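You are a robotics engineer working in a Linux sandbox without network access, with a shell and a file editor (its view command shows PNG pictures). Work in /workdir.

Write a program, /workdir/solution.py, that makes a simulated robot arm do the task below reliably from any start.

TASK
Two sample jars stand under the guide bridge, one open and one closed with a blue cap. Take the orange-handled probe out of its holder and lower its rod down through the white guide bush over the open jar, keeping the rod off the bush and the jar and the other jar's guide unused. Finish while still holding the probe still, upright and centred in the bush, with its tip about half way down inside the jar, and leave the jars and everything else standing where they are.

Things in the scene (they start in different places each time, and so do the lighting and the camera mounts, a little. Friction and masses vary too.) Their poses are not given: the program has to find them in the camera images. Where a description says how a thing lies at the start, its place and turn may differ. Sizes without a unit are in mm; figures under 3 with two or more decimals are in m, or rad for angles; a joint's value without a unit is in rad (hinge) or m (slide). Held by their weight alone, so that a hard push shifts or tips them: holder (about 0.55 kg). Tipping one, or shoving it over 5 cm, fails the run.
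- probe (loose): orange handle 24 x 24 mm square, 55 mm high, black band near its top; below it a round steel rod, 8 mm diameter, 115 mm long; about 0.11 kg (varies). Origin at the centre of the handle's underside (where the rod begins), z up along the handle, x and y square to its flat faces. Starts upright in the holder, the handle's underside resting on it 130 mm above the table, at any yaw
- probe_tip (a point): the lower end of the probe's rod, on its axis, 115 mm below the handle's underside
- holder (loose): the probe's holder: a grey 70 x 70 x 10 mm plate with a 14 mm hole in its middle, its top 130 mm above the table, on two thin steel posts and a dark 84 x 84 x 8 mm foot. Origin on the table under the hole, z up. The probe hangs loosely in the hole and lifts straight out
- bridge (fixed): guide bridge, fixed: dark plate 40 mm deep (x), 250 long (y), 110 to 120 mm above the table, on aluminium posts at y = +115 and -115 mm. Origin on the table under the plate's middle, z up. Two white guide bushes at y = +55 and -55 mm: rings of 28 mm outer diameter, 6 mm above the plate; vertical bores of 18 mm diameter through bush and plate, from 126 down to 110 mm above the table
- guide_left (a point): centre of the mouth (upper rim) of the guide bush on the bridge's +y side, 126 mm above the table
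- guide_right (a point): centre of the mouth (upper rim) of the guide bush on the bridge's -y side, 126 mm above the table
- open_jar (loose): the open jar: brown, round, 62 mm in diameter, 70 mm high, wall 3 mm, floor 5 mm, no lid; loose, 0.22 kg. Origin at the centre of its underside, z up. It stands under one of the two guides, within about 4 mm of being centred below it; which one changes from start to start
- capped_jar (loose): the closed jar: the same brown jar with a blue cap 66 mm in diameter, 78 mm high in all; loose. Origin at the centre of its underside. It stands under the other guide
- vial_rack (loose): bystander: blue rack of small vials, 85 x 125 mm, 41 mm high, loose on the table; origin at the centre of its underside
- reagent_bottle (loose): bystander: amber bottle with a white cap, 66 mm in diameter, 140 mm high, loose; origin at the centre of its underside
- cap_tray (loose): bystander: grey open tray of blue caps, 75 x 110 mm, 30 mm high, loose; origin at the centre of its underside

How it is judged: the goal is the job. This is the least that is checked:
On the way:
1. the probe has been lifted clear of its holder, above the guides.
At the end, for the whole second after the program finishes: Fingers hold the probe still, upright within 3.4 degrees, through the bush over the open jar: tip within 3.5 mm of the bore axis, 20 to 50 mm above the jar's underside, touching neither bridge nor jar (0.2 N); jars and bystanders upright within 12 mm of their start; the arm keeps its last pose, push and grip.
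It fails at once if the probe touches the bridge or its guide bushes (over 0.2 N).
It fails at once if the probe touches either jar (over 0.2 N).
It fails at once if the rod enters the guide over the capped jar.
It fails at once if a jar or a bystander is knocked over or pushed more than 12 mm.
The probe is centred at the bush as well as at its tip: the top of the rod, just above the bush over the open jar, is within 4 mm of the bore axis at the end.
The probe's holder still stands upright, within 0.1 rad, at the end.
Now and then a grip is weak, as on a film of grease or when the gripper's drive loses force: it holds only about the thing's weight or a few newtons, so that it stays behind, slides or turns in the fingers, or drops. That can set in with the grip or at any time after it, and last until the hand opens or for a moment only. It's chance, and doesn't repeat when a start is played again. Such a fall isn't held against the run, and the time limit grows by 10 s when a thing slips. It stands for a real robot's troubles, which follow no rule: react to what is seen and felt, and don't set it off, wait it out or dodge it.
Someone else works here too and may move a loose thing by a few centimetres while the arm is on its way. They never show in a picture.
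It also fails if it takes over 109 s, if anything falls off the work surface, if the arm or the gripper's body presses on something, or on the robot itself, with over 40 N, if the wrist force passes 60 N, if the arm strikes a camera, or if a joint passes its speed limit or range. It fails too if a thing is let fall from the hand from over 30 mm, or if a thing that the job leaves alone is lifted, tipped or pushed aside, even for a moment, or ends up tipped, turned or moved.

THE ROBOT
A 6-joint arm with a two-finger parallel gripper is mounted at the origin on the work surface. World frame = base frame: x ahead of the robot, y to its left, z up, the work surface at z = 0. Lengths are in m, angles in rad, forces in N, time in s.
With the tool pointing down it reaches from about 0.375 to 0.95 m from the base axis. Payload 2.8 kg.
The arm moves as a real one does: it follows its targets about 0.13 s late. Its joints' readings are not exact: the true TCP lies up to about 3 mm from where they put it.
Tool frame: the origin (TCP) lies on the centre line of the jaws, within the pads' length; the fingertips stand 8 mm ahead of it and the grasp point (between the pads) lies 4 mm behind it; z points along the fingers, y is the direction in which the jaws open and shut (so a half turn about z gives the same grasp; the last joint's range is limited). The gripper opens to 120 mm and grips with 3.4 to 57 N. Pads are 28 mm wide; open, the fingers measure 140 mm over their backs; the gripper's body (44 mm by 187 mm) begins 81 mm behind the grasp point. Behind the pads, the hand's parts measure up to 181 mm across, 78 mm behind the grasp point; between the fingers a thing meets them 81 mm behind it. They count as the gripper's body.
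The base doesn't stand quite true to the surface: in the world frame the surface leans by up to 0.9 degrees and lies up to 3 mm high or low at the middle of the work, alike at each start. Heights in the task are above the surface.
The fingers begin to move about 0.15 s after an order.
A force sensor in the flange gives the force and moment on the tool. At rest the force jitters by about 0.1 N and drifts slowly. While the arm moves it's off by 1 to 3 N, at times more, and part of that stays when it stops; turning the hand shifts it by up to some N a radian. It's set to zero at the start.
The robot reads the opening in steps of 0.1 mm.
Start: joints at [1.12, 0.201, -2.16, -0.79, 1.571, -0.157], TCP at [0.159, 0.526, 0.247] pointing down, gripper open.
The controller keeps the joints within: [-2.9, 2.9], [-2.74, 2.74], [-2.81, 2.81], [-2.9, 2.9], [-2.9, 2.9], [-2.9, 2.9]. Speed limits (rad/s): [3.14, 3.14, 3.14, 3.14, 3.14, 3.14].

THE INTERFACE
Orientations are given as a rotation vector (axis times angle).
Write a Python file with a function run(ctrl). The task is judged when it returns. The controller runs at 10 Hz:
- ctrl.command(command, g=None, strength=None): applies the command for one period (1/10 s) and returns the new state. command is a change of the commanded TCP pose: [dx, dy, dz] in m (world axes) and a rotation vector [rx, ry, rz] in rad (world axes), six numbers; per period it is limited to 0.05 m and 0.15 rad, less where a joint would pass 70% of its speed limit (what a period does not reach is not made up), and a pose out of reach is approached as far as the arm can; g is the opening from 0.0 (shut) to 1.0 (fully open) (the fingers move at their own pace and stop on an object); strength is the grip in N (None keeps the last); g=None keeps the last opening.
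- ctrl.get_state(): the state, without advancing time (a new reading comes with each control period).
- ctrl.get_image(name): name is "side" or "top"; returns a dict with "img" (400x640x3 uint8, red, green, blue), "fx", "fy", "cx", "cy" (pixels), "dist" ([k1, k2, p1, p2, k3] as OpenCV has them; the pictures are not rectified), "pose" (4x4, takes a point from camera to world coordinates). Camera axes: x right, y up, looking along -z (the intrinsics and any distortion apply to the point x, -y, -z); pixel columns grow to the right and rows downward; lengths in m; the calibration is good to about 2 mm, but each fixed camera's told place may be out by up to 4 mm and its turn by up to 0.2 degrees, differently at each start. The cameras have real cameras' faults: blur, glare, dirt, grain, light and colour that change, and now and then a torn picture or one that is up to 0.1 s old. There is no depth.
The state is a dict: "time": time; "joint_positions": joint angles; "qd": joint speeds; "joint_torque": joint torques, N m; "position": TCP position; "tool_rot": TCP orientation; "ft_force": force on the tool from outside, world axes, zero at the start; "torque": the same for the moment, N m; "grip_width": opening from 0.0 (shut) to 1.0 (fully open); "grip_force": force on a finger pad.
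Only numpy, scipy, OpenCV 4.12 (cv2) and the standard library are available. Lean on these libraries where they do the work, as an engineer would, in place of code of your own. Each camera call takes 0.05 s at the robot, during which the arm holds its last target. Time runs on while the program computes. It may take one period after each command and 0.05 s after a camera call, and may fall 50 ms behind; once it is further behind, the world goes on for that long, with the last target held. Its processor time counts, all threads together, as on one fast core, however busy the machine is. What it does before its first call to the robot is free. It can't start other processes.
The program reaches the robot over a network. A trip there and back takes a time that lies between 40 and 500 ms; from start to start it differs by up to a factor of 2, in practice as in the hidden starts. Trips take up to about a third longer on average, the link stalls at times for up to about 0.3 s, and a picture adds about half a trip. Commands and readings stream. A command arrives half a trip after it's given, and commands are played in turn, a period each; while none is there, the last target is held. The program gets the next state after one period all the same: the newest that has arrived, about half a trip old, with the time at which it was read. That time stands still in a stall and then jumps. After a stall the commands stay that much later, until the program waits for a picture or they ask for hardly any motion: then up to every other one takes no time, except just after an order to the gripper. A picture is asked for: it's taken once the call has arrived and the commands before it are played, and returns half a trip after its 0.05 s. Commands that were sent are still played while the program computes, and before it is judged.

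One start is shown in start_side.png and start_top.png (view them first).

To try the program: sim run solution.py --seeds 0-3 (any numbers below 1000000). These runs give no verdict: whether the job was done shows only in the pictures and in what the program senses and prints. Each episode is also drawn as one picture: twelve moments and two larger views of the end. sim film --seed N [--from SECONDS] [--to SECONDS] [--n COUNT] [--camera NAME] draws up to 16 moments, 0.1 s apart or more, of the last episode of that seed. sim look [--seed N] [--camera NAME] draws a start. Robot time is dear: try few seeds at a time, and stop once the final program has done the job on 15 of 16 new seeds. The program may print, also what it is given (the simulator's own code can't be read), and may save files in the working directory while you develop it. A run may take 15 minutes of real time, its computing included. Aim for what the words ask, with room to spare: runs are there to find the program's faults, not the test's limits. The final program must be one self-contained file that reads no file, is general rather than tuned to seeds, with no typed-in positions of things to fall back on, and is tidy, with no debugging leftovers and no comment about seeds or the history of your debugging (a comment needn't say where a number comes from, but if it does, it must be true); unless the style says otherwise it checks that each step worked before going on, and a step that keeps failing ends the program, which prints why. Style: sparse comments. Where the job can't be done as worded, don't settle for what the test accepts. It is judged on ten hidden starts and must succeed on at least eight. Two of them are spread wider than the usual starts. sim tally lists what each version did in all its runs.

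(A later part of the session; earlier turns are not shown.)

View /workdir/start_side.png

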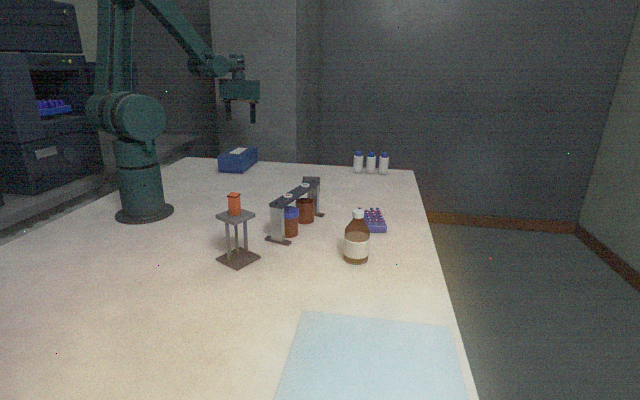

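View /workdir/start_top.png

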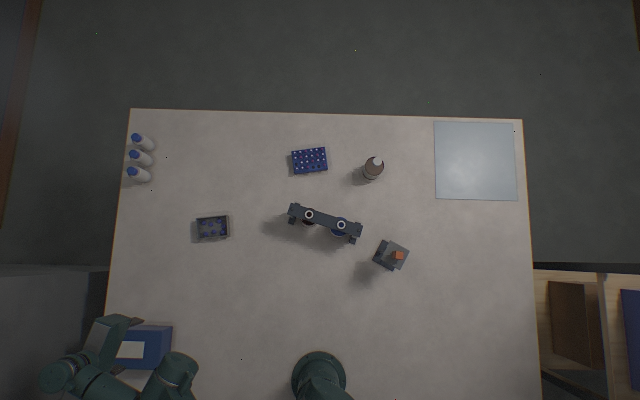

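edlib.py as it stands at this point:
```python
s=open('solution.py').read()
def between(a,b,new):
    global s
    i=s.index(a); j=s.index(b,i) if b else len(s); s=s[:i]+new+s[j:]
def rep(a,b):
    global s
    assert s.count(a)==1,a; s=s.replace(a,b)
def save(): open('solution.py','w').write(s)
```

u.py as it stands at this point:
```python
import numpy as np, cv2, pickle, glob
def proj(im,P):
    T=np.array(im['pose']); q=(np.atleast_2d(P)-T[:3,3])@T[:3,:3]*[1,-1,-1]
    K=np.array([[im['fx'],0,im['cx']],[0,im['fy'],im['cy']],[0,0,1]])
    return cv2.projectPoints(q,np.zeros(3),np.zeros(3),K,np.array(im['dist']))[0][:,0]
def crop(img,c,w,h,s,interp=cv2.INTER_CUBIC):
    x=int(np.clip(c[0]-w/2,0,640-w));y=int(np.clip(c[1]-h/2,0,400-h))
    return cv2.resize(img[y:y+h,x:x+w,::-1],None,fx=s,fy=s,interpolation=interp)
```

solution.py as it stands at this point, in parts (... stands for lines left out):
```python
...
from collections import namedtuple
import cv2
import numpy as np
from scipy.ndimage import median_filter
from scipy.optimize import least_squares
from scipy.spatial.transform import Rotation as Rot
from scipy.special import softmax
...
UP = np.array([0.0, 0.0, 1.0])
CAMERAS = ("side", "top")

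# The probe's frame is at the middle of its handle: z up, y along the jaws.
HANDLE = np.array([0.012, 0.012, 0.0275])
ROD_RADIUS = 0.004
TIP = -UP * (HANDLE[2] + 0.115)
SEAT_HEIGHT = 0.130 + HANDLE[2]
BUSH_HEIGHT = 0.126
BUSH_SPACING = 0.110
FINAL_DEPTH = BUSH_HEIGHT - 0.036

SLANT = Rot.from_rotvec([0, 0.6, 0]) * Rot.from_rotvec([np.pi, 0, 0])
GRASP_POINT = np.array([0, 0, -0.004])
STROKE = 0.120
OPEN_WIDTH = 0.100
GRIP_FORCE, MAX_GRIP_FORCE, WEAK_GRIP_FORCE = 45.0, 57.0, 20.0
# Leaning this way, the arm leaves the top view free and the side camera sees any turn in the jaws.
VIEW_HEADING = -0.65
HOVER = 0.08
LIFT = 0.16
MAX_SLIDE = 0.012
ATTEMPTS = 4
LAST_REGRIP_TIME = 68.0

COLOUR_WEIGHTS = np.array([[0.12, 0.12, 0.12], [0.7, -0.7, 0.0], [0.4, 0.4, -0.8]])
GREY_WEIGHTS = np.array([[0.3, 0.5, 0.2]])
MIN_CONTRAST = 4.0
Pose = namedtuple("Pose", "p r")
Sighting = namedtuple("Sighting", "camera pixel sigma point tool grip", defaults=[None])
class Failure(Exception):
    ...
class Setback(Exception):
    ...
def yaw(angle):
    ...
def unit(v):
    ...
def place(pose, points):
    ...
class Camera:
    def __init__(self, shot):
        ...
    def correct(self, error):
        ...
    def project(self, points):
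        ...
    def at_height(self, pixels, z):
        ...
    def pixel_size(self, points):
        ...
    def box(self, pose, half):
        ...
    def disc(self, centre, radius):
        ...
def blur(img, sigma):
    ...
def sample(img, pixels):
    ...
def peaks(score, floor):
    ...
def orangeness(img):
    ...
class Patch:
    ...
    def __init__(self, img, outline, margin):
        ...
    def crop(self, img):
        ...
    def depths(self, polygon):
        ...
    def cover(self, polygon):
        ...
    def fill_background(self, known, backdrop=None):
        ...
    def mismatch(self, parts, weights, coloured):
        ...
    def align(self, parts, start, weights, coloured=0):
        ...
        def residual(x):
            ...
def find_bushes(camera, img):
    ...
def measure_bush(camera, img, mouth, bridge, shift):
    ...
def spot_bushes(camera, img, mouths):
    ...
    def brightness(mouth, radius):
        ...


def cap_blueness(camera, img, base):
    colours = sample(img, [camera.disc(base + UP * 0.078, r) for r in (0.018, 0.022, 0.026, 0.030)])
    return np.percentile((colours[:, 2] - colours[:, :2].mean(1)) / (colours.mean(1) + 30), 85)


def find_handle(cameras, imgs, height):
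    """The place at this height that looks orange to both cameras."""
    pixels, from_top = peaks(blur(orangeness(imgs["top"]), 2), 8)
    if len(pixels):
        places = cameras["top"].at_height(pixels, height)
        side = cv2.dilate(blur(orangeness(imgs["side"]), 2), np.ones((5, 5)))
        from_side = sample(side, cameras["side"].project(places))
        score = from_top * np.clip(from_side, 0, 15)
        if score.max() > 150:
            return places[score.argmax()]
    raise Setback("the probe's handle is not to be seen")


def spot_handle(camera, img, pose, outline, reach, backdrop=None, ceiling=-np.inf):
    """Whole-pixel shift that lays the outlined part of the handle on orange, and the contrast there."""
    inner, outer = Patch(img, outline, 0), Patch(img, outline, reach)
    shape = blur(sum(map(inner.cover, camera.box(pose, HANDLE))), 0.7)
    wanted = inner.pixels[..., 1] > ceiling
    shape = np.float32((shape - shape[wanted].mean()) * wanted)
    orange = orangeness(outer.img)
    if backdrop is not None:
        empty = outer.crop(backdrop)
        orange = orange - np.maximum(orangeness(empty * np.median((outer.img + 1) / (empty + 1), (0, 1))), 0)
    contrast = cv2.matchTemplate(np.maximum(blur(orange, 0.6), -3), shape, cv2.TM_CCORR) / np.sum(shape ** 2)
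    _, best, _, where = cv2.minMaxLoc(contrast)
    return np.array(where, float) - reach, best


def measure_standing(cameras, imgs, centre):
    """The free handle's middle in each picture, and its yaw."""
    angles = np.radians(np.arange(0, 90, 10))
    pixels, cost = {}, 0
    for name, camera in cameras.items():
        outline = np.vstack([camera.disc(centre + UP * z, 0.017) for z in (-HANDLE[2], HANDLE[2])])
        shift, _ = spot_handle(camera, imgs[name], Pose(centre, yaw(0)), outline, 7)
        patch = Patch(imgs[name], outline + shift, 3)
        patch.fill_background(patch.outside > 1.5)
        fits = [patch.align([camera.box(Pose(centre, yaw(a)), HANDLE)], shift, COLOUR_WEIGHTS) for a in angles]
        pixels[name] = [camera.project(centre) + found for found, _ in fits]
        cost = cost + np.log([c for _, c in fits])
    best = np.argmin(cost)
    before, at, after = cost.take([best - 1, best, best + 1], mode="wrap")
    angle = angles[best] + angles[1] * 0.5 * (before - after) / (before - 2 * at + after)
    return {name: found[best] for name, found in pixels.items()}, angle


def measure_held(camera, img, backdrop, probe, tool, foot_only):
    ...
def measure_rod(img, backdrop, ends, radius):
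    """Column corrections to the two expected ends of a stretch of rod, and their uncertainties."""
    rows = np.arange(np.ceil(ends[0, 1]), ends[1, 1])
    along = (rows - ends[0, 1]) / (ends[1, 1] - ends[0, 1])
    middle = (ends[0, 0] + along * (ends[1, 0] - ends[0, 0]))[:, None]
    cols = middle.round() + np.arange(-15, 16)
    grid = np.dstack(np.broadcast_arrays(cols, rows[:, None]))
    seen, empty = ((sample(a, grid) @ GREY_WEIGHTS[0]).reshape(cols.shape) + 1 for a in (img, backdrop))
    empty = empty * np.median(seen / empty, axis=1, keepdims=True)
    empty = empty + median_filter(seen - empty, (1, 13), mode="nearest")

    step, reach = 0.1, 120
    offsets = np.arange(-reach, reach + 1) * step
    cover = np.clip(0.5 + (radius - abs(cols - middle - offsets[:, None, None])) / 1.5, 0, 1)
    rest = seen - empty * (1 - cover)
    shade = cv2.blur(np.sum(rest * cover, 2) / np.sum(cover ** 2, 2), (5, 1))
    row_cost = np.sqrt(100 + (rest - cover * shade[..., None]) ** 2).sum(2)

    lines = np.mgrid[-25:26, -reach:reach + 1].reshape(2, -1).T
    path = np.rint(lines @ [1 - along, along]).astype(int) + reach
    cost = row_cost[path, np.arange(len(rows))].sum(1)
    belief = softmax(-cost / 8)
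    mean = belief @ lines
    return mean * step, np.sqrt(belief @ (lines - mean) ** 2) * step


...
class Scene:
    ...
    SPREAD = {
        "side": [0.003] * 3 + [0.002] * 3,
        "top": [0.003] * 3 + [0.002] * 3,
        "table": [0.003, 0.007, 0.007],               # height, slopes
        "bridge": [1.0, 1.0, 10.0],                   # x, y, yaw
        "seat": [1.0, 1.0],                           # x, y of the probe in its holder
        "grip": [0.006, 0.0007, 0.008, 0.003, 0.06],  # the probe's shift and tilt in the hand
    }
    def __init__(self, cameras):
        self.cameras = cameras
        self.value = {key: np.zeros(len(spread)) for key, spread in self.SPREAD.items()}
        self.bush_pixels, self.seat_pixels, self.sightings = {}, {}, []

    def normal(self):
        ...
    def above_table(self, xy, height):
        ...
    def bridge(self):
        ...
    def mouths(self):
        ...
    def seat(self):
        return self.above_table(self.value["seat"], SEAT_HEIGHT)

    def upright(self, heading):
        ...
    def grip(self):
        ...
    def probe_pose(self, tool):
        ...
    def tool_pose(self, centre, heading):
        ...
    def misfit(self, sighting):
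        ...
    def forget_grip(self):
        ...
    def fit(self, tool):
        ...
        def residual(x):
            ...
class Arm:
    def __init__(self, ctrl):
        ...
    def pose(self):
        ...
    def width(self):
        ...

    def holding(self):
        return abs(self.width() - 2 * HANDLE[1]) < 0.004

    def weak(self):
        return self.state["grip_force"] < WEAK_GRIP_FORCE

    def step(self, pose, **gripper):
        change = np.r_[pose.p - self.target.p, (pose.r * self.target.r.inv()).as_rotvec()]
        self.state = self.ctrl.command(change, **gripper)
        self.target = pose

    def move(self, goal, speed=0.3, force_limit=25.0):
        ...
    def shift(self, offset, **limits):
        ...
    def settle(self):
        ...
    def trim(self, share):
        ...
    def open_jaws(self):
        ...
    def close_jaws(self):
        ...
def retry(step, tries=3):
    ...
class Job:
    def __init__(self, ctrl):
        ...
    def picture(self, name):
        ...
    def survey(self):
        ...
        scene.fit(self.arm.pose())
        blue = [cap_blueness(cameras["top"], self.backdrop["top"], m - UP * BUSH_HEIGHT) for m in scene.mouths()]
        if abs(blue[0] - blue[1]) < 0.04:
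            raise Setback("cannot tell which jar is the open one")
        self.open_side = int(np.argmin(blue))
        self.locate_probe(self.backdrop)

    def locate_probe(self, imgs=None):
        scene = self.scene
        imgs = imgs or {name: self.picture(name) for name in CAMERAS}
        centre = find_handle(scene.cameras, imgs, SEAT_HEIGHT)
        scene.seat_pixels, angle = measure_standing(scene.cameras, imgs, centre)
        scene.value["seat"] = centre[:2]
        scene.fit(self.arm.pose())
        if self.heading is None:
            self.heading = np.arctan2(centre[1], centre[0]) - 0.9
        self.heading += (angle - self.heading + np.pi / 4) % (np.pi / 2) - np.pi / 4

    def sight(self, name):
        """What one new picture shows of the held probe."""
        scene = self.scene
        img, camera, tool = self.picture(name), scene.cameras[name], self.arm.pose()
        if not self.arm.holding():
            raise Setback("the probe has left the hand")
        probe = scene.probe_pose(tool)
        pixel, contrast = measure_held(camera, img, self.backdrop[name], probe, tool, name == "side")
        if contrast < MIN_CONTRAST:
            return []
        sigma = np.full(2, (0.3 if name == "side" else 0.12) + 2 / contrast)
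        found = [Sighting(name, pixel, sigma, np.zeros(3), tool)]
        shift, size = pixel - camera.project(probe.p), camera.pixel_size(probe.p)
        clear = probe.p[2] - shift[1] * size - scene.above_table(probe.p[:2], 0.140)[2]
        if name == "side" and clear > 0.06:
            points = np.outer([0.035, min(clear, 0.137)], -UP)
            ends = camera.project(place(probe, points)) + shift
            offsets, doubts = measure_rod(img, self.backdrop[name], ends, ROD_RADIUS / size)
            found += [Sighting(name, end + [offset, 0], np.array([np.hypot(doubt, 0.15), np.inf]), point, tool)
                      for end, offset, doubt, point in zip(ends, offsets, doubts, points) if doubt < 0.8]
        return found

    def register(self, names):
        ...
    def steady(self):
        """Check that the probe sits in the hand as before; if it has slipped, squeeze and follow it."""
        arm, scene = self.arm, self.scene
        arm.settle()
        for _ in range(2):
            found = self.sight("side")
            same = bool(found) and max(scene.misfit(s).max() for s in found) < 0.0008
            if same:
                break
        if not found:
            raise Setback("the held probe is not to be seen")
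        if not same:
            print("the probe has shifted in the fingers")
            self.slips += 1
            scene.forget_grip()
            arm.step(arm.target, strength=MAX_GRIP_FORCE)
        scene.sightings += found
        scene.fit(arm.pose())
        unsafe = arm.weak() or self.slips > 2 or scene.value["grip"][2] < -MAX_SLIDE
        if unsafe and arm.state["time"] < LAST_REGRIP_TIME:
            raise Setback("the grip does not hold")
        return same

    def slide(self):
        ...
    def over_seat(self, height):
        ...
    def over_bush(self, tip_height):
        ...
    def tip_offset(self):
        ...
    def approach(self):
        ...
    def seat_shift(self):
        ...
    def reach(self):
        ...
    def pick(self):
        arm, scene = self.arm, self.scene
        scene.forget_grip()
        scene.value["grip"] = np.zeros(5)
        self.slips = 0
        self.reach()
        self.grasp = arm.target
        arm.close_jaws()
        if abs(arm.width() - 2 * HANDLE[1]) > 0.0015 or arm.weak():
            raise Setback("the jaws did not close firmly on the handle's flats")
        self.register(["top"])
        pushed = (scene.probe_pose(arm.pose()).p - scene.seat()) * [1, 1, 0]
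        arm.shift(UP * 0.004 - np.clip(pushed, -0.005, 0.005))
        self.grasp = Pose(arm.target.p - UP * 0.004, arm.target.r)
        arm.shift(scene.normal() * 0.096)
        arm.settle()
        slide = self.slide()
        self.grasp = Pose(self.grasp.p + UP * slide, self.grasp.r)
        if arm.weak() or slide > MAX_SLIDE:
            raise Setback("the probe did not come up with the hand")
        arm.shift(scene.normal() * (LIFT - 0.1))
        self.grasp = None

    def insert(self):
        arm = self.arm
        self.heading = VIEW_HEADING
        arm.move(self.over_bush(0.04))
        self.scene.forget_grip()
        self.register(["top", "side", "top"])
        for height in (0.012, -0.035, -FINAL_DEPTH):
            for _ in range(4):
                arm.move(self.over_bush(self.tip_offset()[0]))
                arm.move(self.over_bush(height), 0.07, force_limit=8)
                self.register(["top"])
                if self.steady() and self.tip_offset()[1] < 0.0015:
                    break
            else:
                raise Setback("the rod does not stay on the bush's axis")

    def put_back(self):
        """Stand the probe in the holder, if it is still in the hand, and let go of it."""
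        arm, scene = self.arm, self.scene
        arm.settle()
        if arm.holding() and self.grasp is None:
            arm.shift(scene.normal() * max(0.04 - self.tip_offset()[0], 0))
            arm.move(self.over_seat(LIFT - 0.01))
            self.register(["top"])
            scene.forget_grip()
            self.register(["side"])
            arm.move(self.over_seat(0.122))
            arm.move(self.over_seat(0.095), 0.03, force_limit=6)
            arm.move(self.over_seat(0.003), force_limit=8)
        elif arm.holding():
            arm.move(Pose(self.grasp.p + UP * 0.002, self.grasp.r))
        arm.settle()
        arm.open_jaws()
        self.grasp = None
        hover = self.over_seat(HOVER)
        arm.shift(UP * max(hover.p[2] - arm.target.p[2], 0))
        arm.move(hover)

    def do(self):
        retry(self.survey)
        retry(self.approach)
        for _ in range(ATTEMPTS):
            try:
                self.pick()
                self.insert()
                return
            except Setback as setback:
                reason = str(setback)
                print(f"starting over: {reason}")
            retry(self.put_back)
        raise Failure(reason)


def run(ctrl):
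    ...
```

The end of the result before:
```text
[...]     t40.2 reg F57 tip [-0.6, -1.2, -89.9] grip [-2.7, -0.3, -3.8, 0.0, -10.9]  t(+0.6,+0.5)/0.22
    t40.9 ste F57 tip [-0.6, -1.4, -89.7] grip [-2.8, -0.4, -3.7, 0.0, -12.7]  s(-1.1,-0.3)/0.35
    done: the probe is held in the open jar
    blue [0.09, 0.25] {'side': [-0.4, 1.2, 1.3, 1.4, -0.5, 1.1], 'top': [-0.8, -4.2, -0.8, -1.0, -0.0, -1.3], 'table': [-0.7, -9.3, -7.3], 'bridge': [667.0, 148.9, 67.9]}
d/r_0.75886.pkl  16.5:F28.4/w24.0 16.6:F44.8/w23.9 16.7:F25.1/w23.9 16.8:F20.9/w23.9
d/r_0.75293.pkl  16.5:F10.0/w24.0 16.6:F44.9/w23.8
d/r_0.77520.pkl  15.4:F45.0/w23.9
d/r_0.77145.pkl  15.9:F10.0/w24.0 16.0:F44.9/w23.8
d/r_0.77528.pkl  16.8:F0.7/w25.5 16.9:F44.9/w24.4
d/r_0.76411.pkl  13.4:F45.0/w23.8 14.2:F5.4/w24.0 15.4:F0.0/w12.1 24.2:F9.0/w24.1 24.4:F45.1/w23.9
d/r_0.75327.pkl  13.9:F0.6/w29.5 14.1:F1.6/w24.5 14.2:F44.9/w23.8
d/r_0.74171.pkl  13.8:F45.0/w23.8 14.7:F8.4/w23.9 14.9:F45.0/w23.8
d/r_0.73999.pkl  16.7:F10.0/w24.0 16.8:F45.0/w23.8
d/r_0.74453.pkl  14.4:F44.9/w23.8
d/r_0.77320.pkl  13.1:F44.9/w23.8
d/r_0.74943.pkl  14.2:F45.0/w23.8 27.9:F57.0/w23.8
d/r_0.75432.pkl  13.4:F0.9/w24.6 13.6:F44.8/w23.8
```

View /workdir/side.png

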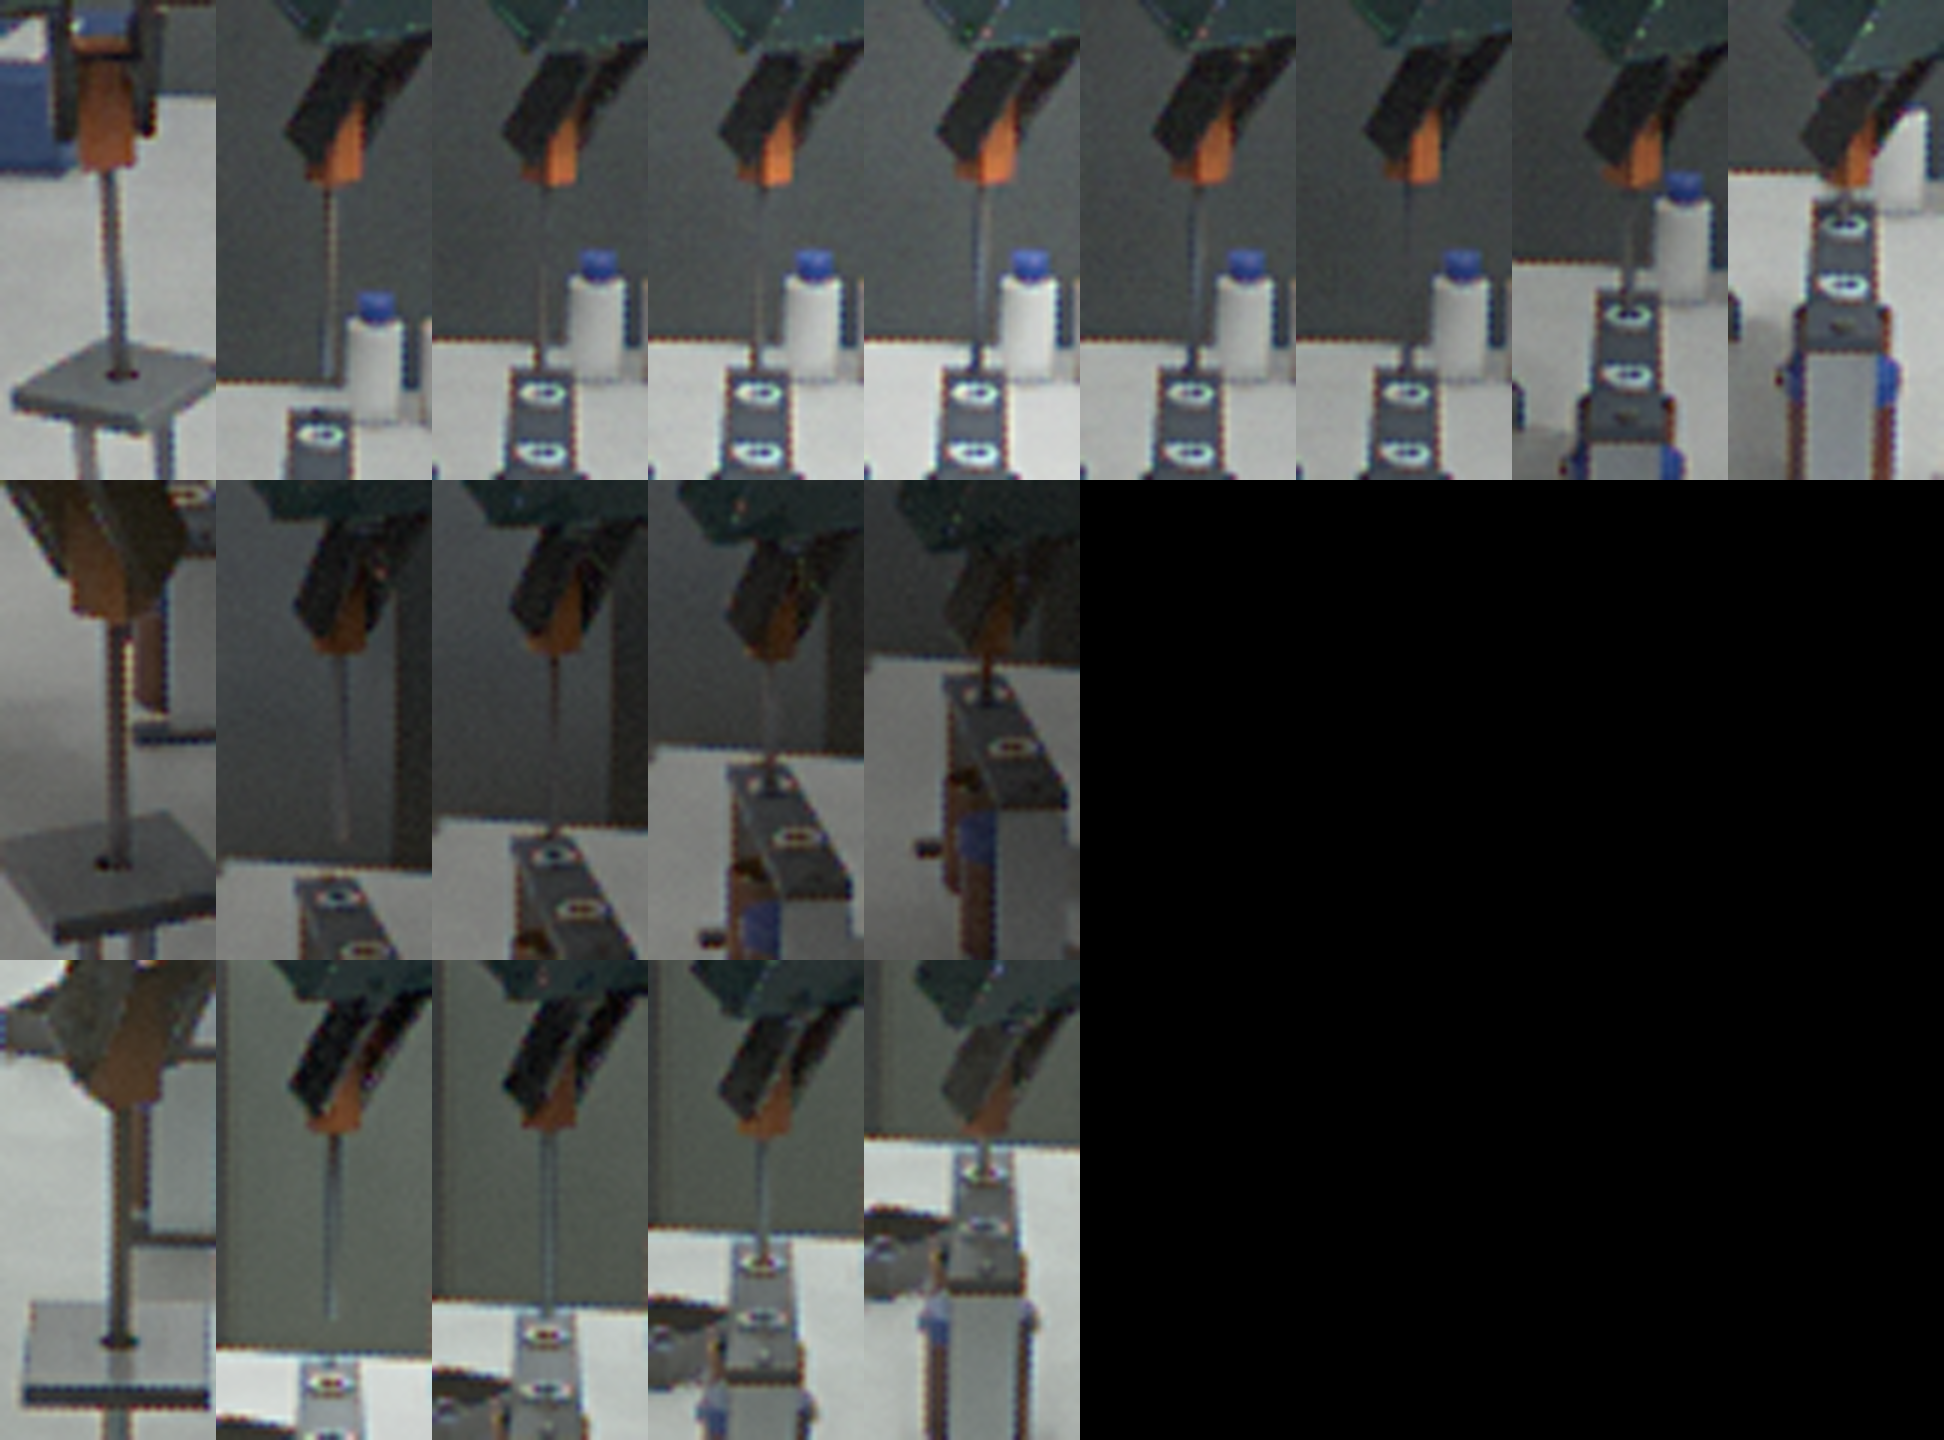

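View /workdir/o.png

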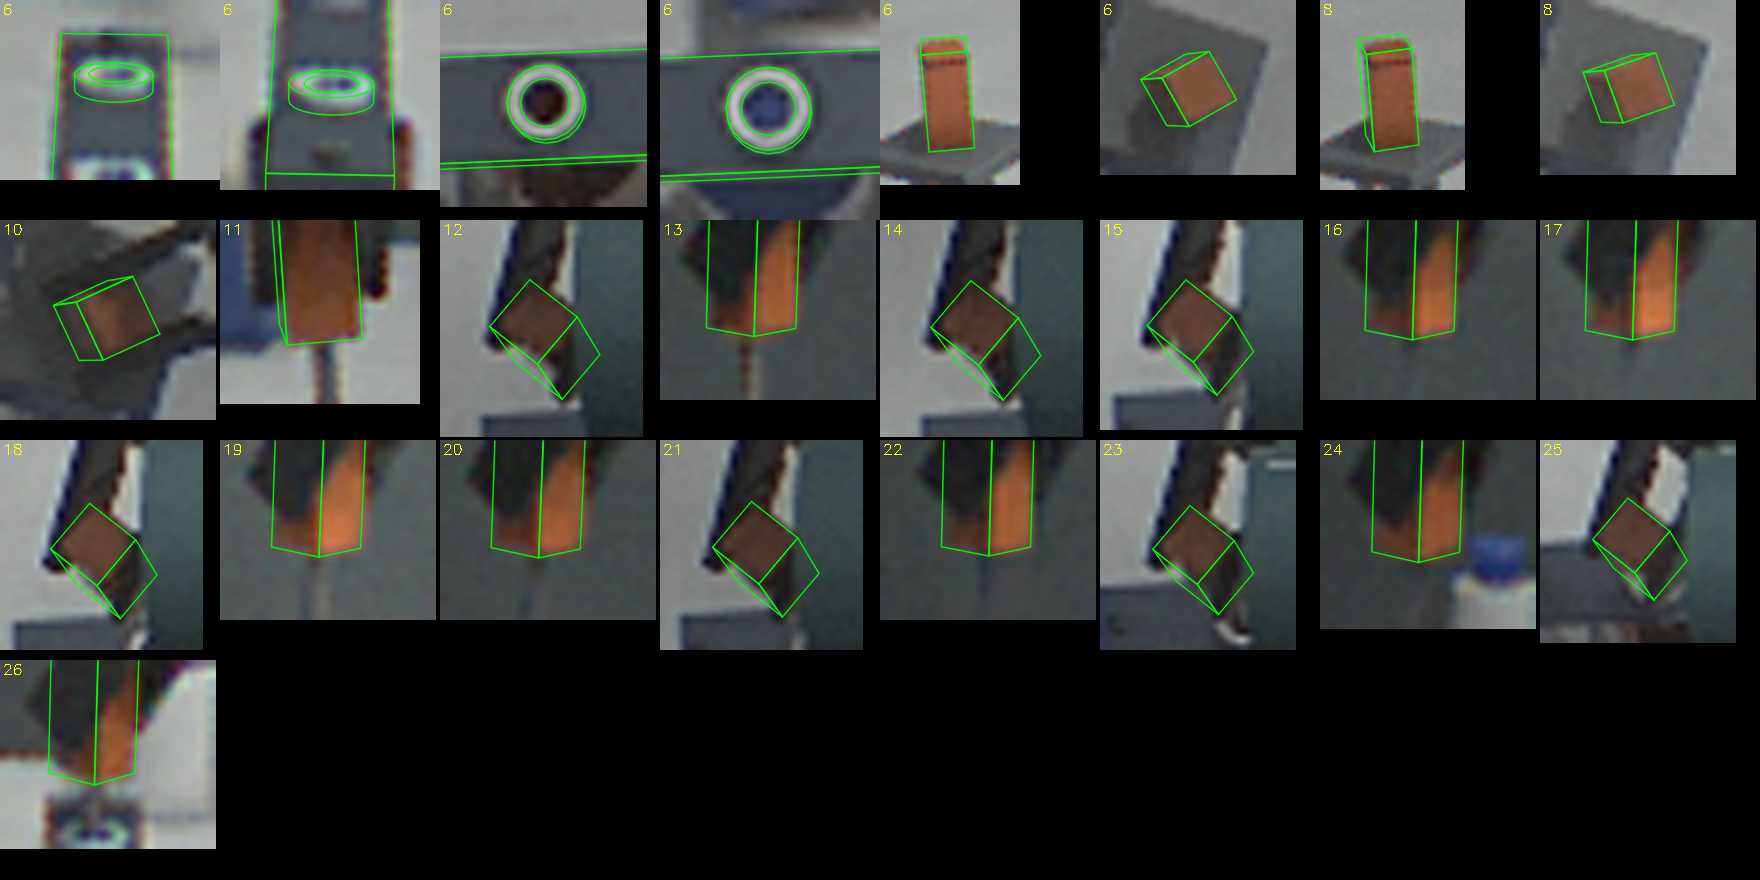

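```bash
cd /workdir; cat > ed.py <<'E'
from edlib import *
rep('45.0, 57.0, 20.0','45.0, 57.0, 34.0')
rep('LIFT = 0.16','LIFT = 0.18')
rep('SEAT_HEIGHT = 0.130 + HANDLE[2]','HOLDER_HEIGHT = 0.130')
rep('''    return mean * step, np.sqrt(belief @ (lines - mean) ** 2) * step
''','''    # Where the rod hardly stands out, light from one side displaces it.
    contrast = abs(shade[path[cost.argmin()], np.arange(len(rows))] - np.median(empty, 1))
    faintness = [9 / (np.percentile(half, 75) + 1) for half in np.array_split(contrast, 2)]
    return mean * step, np.sqrt(belief @ (lines - mean) ** 2) * step + faintness
''')
rep('np.hypot(doubt, 0.15)','np.hypot(doubt, 0.1)')
rep('if doubt < 0.8','if doubt < 1.2')
between('def find_handle','def spot_handle','''def find_handle(cameras, imgs, plausible):
    """The plausible place, at a standing handle's height, that looks orange to both cameras."""
    pixels, from_top = peaks(blur(orangeness(imgs["top"]), 2), MIN_CONTRAST)
    if len(pixels):
        places = cameras["top"].at_height(pixels, HOLDER_HEIGHT + HANDLE[2])
        side = cv2.dilate(blur(orangeness(imgs["side"]), 2), np.ones((5, 5)))
        from_side = sample(side, cameras["side"].project(places))
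        score = from_top * np.clip(from_side, 0, 30) * [plausible(p[:2]) for p in places]
        if score.max() > 100:
            return places[score.argmax()]
    raise Setback("the probe is not seen standing in its holder")


''')
rep('''self.sightings = {}, {}, []
''','''self.sightings = {}, {}, []
        self.seat_height = HOLDER_HEIGHT
''')
rep('self.value["seat"], SEAT_HEIGHT)','self.value["seat"], self.seat_height + HANDLE[2])')
between('    def locate_probe','    def sight(','''    def locate_probe(self, imgs=None):
        """Find the probe standing in the holder, or in the bush if it has dropped into that."""
        scene = self.scene

        def in_bush(xy):
            return np.linalg.norm(xy - scene.mouths()[self.open_side][:2]) < 0.012

        def plausible(xy):
            if not scene.seat_pixels:
                return xy[0] > 0 and 0.3 < np.linalg.norm(xy) < 0.95
            return np.linalg.norm(xy - scene.value["seat"]) < 0.09 or in_bush(xy)

        imgs = imgs or {name: self.picture(name) for name in CAMERAS}
        centre = find_handle(scene.cameras, imgs, plausible)
        scene.seat_pixels, angle = measure_standing(scene.cameras, imgs, centre)
        scene.seat_height = BUSH_HEIGHT if in_bush(centre[:2]) else HOLDER_HEIGHT
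        scene.value["seat"] = centre[:2]
        scene.fit(self.arm.pose())
        # Lean towards the flat that best takes the arm out of the top camera's way.
        wanted = 0.5 * np.arctan2(centre[1], centre[0]) - 1.2
        if self.heading is not None:
            wanted += 0.15 * (self.heading - wanted)
        self.heading = wanted + (angle - wanted + np.pi / 4) % (np.pi / 2) - np.pi / 4

''')
rep('''        shift, _ = spot_handle(camera, imgs[name], Pose(centre, yaw(0)), outline, 7)
''','''        shift, contrast = spot_handle(camera, imgs[name], Pose(centre, yaw(0)), outline, 7)
        if contrast < MIN_CONTRAST or abs(shift).max() > 6:
            raise Setback("the probe is not seen standing in its holder")
''')
rep('''        self.register(["top"])
        pushed''','''        self.register(["top"])
        arm.check_grip()
        pushed''')
rep('''        if abs(arm.width() - 2 * HANDLE[1]) > 0.0015 or arm.weak():
            raise Setback("the jaws did not close firmly on the handle's flats")''','''        if abs(arm.width() - 2 * HANDLE[1]) > 0.0015:
            raise Setback("the jaws did not close on the handle's flats")''')
rep('''    def step(self, pose''','''    def check_grip(self):
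        if self.weak():
            raise Setback("the gripper has lost force")

    def step(self, pose''')
between('        if arm.weak() or slide','        for height in (0.012','''        arm.check_grip()
        if slide > MAX_SLIDE:
            raise Setback("the probe did not come up with the hand")
        arm.shift(scene.normal() * 0.03)
        self.grasp = None
        self.heading = VIEW_HEADING
        arm.move(self.over_seat(LIFT))
        scene.forget_grip()
        self.register(["top", "side"])
        arm.check_grip()

    def carry(self):
        """Bring the probe over the bush; what was seen of the grip before holds only if it still fits."""
        scene = self.scene
        earlier, grip = list(scene.sightings), scene.value["grip"]
        self.arm.move(self.over_bush(0.035))
        scene.forget_grip()
        self.register(["top", "side", "top"])
        change = abs(scene.value["grip"] - grip)
        if change[2] < 0.004 and change[4] < 0.025:
            scene.sightings[:len(earlier)] = earlier
            scene.fit(self.arm.pose())

    def insert(self):
        arm = self.arm
''')
rep('''                self.insert()''','''                self.carry()
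                self.insert()''')
rep('self.over_seat(LIFT - 0.01)','self.over_seat(LIFT)')
rep('''            self.register(["top"])
            scene.forget_grip()
            self.register(["side"])
''','''            scene.forget_grip()
            self.register(["top", "side"])
''')
save()
E
python3 ed.py; cat > touch.py <<'E'

def _after(j):
    a=j.arm; home=a.target
    for lift in (0,0.082):
        c=Pose(home.p+j.scene.normal()*lift,home.r); a.move(c,0.08); a.settle()
        pt=-UP*(0.060+lift*.96); P=lambda: place(j.scene.probe_pose(a.pose()),pt)
        p0=P(); res=[]
        for d in np.array([[1.,0,0],[-1,0,0],[0,1,0],[0,-1,0]]):
            F=[];X=[]
            for k in range(36):
                a.step(Pose(c.p+d*min(.0012+k*.00022,.009),c.r)); F.append(-a.state['ft_force']@d); X.append((P()-p0)@d)
                if k>8 and F[-1]-np.median(F[5:-2])>1.5: break
            res.append(X[-1]*1e3); a.move(c)
        print('TOUCH lift',lift,np.round(res,1),'offset',np.round([(res[1]-res[0])/2,(res[3]-res[2])/2],1))
E
cat solution.py hook.py touch.py > devtouch.py; sim run devtouch.py --seeds 0,6,13,14 > log2; grep -v -E "drawn|seat \[" log2 | cut -c1-200
python3 -c "
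from u import *
t=[]
for f in sorted(glob.glob('d/r_*'))[:12]:
  D=pickle.load(open(f,'rb')); I=[np.float32(r['img']) for n,r,s in D['imgs'] if n=='top']
  a,b=I[0].mean(2),I[5].mean(2); b*=np.median(a/(b+1)); t.append(np.uint8(np.clip(np.dstack([a,a,b]),0,255))[100:330,130:500])
cv2.imwrite('o.png',np.vstack([np.hstack(t[i:i+4]) for i in (0,4,8)]))"
```

View /workdir/o.png

```text
seed 0: ran (71.64 s, 0.85 s of it while the program computed)
  peaks (forces smoothed over 0.04 s; joint_speed as a share of its limit): {'wrist_N': 6.65, 'joint_speed': 0.25}
  printed:
    seat_shift 0.0; t18.9 reg F45 tip [-58.4, -161.8, -108.9] grip [-1.3, 0.2, -0.4, 0.0, 0.0]  t(-0.1,-0.1)/0.16
    slide 0.0; t26.2 reg F45 tip [-55.9, -166.4, 70.1] grip [2.2, 0.3, -0.6, 0.0, -7.4]  t(-0.0,+0.1)/0.16 s(+0.4,-0.1)/0.36 rod+1.7/0.62 rod-0.0/0.20
    t31.5 reg F45 tip [0.1, 1.4, 34.9] grip [1.9, 0.6, -0.7, 0.0, -4.4]  t(-0.1,-0.1)/0.19 s(+0.8,+0.1)/0.35 rod-0.4/0.29 rod+0.1/0.27 t(-0.1,-0.1)/0.19
    t34.1 reg F45 tip [0.2, -0.0, 12.1] grip [1.9, 0.5, -0.2, 0.0, -4.7]  t(-0.1,+0.2)/0.19
    t35.3 ste F45 tip [0.1, 0.1, 12.1] grip [1.9, 0.5, -0.2, 0.0, -3.2]  s(+0.7,-0.1)/0.35 rod-0.1/0.32 rod-0.0/0.24
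    t38.5 reg F45 tip [0.0, -0.5, -35.0] grip [1.7, 0.5, -0.3, 0.0, -5.1]  t(-0.3,+0.8)/0.20
    t39.7 ste F45 tip [-0.3, -0.4, -35.4] grip [1.7, 0.5, -0.3, 0.0, -4.1]  s(+0.2,-0.0)/0.36 rod+0.1/0.33 rod-0.1/0.21
    t43.1 reg F45 tip [-0.1, -0.6, -90.0] grip [1.5, 0.5, -0.4, 0.0, -6.9]  t(-0.0,+1.0)/0.21
    t44.0 ste F45 tip [-0.5, -0.5, -90.2] grip [1.5, 0.5, -0.2, 0.0, -6.6]  s(+0.3,-0.8)/0.36
    done: the probe is held in the open jar
    TOUCH lift 0 [ 6.3  4.   5.3 -0.1] offset [-1.2 -2.7]
    TOUCH lift 0.082 [6.4 4.5 5.4 0.2] offset [-0.9 -2.6]
    blue [0.18, 0.03] {'side': [-1.5, -2.2, 0.2, 0.4, -1.0, 0.1], 'top': [-3.9, -1.5, -0.6, -0.8, 1.2, 0.4], 'table': [0.2, -2.3, -5.3], 'bridge': [538.1, 103.2, -438.3]}
    /workdir/d/r_0.75781.pkl
seed 6: ran (72.51 s, 0.74 s of it while the program computed)
  peaks (forces smoothed over 0.04 s; joint_speed as a share of its limit): {'wrist_N': 6.26, 'joint_speed': 0.3}
  printed:
    seat_shift 3.2; t18.4 reg F45 tip [127.9, -566.4, -105.1] grip [-1.4, 0.1, 1.5, 0.0, 0.0]  t(+0.0,-0.1)/0.18
    slide 2.1; t26.3 reg F45 tip [130.4, -568.2, 70.2] grip [0.2, 0.1, -0.4, 0.1, -18.4]  t(+0.0,+0.2)/0.18 s(+0.3,-0.1)/0.44 rod+0.1/0.18 rod-0.0/0.19
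    t32.7 reg F45 tip [-1.5, 2.0, 34.3] grip [-1.1, 0.1, -1.0, 0.0, -14.0]  t(+0.1,-0.1)/0.18 s(-0.2,+0.1)/0.39 rod+0.0/0.63 rod+0.8/1.19 t(-0.1,+0.1)/0.18
    t35.2 reg F45 tip [0.1, 0.1, 12.1] grip [-0.4, 0.1, -0.5, 0.1, -24.6]  t(+0.1,+0.1)/0.18
    t36.3 ste F45 tip [0.1, 0.1, 12.0] grip [-0.4, 0.1, -0.7, 0.1, -24.4]  s(+0.0,+0.2)/0.38
    t39.2 reg F45 tip [0.3, -0.3, -34.8] grip [-0.4, 0.1, -0.6, 0.1, -25.8]  t(+0.3,+0.3)/0.17
    t40.1 ste F45 tip [-0.3, -0.2, -35.1] grip [-0.3, 0.1, -0.5, 0.1, -21.6]  s(-0.0,-0.4)/0.43 rod-1.5/0.89
    t43.3 reg F45 tip [0.2, -0.8, -89.9] grip [-0.3, 0.1, -0.5, 0.1, -23.7]  t(+0.2,+0.4)/0.17
    t44.2 ste F45 tip [0.0, -0.9, -90.1] grip [-0.4, 0.1, -0.4, 0.1, -24.2]  s(-0.5,-0.6)/0.44
    done: the probe is held in the open jar
    TOUCH lift 0 [6.8 3.8 5.6 4.4] offset [-1.5 -0.6]
    TOUCH lift 0.082 [ 7.2  4.6  4.3 -0.4] offset [-1.3 -2.3]
    blue [0.11, 0.36] {'side': [-1.4, -0.7, 0.4, 0.5, -0.0, 1.2], 'top': [0.1, -0.4, -0.4, 0.5, -0.5, -1.7], 'table': [-0.2, 1.4, -4.6], 'bridge': [459.5, 180.6, 390.4]}
    /workdir/d/r_0.75886.pkl
seed 13: ran (99.34 s, 1.57 s of it while the program computed)
  peaks (forces smoothed over 0.04 s; joint_speed as a share of its limit): {'wrist_N': 6.59, 'joint_speed': 0.28}
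  printed:
    seat_shift 0.0; t15.8 reg F27 tip [31.7, -546.1, -107.1] grip [0.3, 0.1, 0.4, 0.0, 0.0]  t(-0.0,-0.1)/0.17
    starting over: the gripper has lost force
    seat_shift 0.0; t26.7 reg F4 tip [31.9, -545.9, -107.6] grip [-2.1, 0.2, -0.2, 0.0, 0.0]  t(-0.1,-0.1)/0.17
    starting over: the gripper has lost force
    seat_shift 0.0; t37.6 reg F6 tip [30.8, -546.0, -109.5] grip [-1.1, -0.1, -1.5, 0.0, 0.0]  t(+0.0,+0.0)/0.18
    starting over: the gripper has lost force
    seat_shift 0.0; t48.7 reg F45 tip [30.3, -546.7, -109.1] grip [0.2, -0.1, -0.9, 0.0, 0.0]  t(+0.0,+0.0)/0.18
    slide 0.0; t54.9 reg F45 tip [33.7, -546.6, 70.4] grip [0.2, 0.4, -1.8, 0.0, -12.6]  t(-0.1,+0.4)/0.18 s(+0.2,-0.4)/0.43 rod+0.3/0.16 rod-0.1/0.15
    t60.5 reg F45 tip [-2.9, 3.8, 35.3] grip [-1.3, 0.3, -0.1, -0.0, 2.9]  t(-0.2,-0.0)/0.20 s(-0.0,+0.5)/0.39 rod-0.4/0.30 rod+0.2/0.46 t(-0.0,-0.2)/0.20
    t62.8 reg F45 tip [0.1, -0.2, 12.0] grip [-0.9, 0.4, -0.0, 0.0, -6.2]  t(-0.2,+0.4)/0.20
    t63.5 ste F45 tip [-0.5, 0.1, 12.4] grip [-0.9, 0.4, 0.3, 0.0, -2.0]  s(-0.1,-0.6)/0.39 rod-0.9/0.43 rod-0.7/0.48
    t66.1 reg F45 tip [0.1, -0.5, -34.9] grip [-1.0, 0.3, 0.3, 0.0, -3.3]  t(+0.1,+0.2)/0.20
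    t66.7 ste F45 tip [-0.1, -0.4, -34.9] grip [-0.9, 0.3, 0.3, 0.0, -1.4]  s(+0.1,+0.1)/0.40 rod-0.6/0.39 rod-0.8/0.62
    t69.5 reg F45 tip [0.1, -0.6, -90.0] grip [-0.9, 0.3, 0.3, 0.0, -2.8]  t(+0.2,+0.2)/0.20
    t70.2 ste F45 tip [0.1, -0.4, -89.9] grip [-1.0, 0.3, 0.3, 0.0, -3.0]  s(-0.1,-0.1)/0.41
    done: the probe is held in the open jar
    TOUCH lift 0 [5.6 4.3 6.3 4. ] offset [-0.6 -1.2]
    TOUCH lift 0.082 [7.1 4.  7.  4.8] offset [-1.5 -1.1]
    blue [0.07, 0.3] {'side': [-0.1, -0.2, 0.1, -0.3, -0.4, -0.1], 'top': [-2.5, -2.4, -1.8, -0.3, 0.9, -1.2], 'table': [1.2, 0.2, -4.0], 'bridge': [620.6, 202.9, 105.2]}
    /workdir/d/r_0.74453.pkl
seed 14: ran (69.53 s, 1.01 s of it while the program computed)
  peaks (forces smoothed over 0.04 s; joint_speed as a share of its limit): {'wrist_N': 7.87, 'joint_speed': 0.25}
  printed:
    seat_shift 0.0; t15.1 reg F45 tip [-237.7, -371.1, -104.3] grip [-1.5, -0.1, 0.1, 0.0, 0.0]  t(+0.0,+0.1)/0.20
    slide 2.9; t21.5 reg F45 tip [-229.8, -372.4, 70.8] grip [-0.7, 0.1, -2.7, 0.1, -19.4]  t(+0.0,+0.3)/0.22 s(+0.8,-0.0)/0.34 rod+0.0/0.20
    t26.6 reg F45 tip [-2.1, 5.5, 33.3] grip [-1.9, 0.4, -3.2, 0.0, 0.0]  t(+0.2,-0.8)/0.23 s(-1.6,+0.8)/0.35 t(-0.5,+0.0)/0.23
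    t29.2 reg F45 tip [0.3, 0.3, 12.3] grip [-1.8, 0.3, -2.6, 0.0, -12.0]  t(-0.5,-0.4)/0.22
    t29.9 ste F45 tip [-1.1, 1.2, 12.2] grip [-1.9, 0.3, -2.7, 0.1, -1.7]  s(-1.6,+0.6)/0.34 rod-0.2/0.33
    t32.1 reg F45 tip [0.2, 0.1, 12.1] grip [-2.2, 0.3, -2.6, 0.1, -3.6]  t(-0.5,+0.9)/0.23
    t32.8 ste F45 tip [0.4, -0.2, 12.1] grip [-2.3, 0.3, -2.6, 0.1, -6.9]  s(-1.2,+0.2)/0.35 rod+0.1/0.30
    t35.6 reg F45 tip [-0.3, -0.3, -34.8] grip [-2.4, 0.3, -2.6, 0.1, -9.3]  t(-0.2,+1.1)/0.22
    t36.4 ste F45 tip [-0.2, -0.4, -34.8] grip [-2.5, 0.3, -2.6, 0.1, -10.8]  s(-0.6,+0.1)/0.35 rod+0.2/0.29
    t39.3 reg F45 tip [-0.8, -0.7, -89.8] grip [-2.6, 0.3, -2.8, 0.1, -12.3]  t(+0.2,+0.5)/0.24
    t40.1 ste F45 tip [-1.1, -1.4, -90.3] grip [-2.7, 0.3, -2.6, 0.1, -13.5]  s(-0.5,-0.9)/0.36
    done: the probe is held in the open jar
    TOUCH lift 0 [4.4 4.6 7.9 2.2] offset [ 0.1 -2.8]
    TOUCH lift 0.082 [6.  4.7 7.8 2.7] offset [-0.6 -2.5]
    blue [0.09, 0.25] {'side': [-0.0, 0.3, 1.9, 1.7, 0.1, 0.5], 'top': [-1.4, -3.3, -1.3, -1.2, -1.1, -1.7], 'table': [-0.2, -9.4, -6.9], 'bridge': [667.6, 149.5, 67.6]}
    /workdir/d/r_0.74943.pkl
4 run
```

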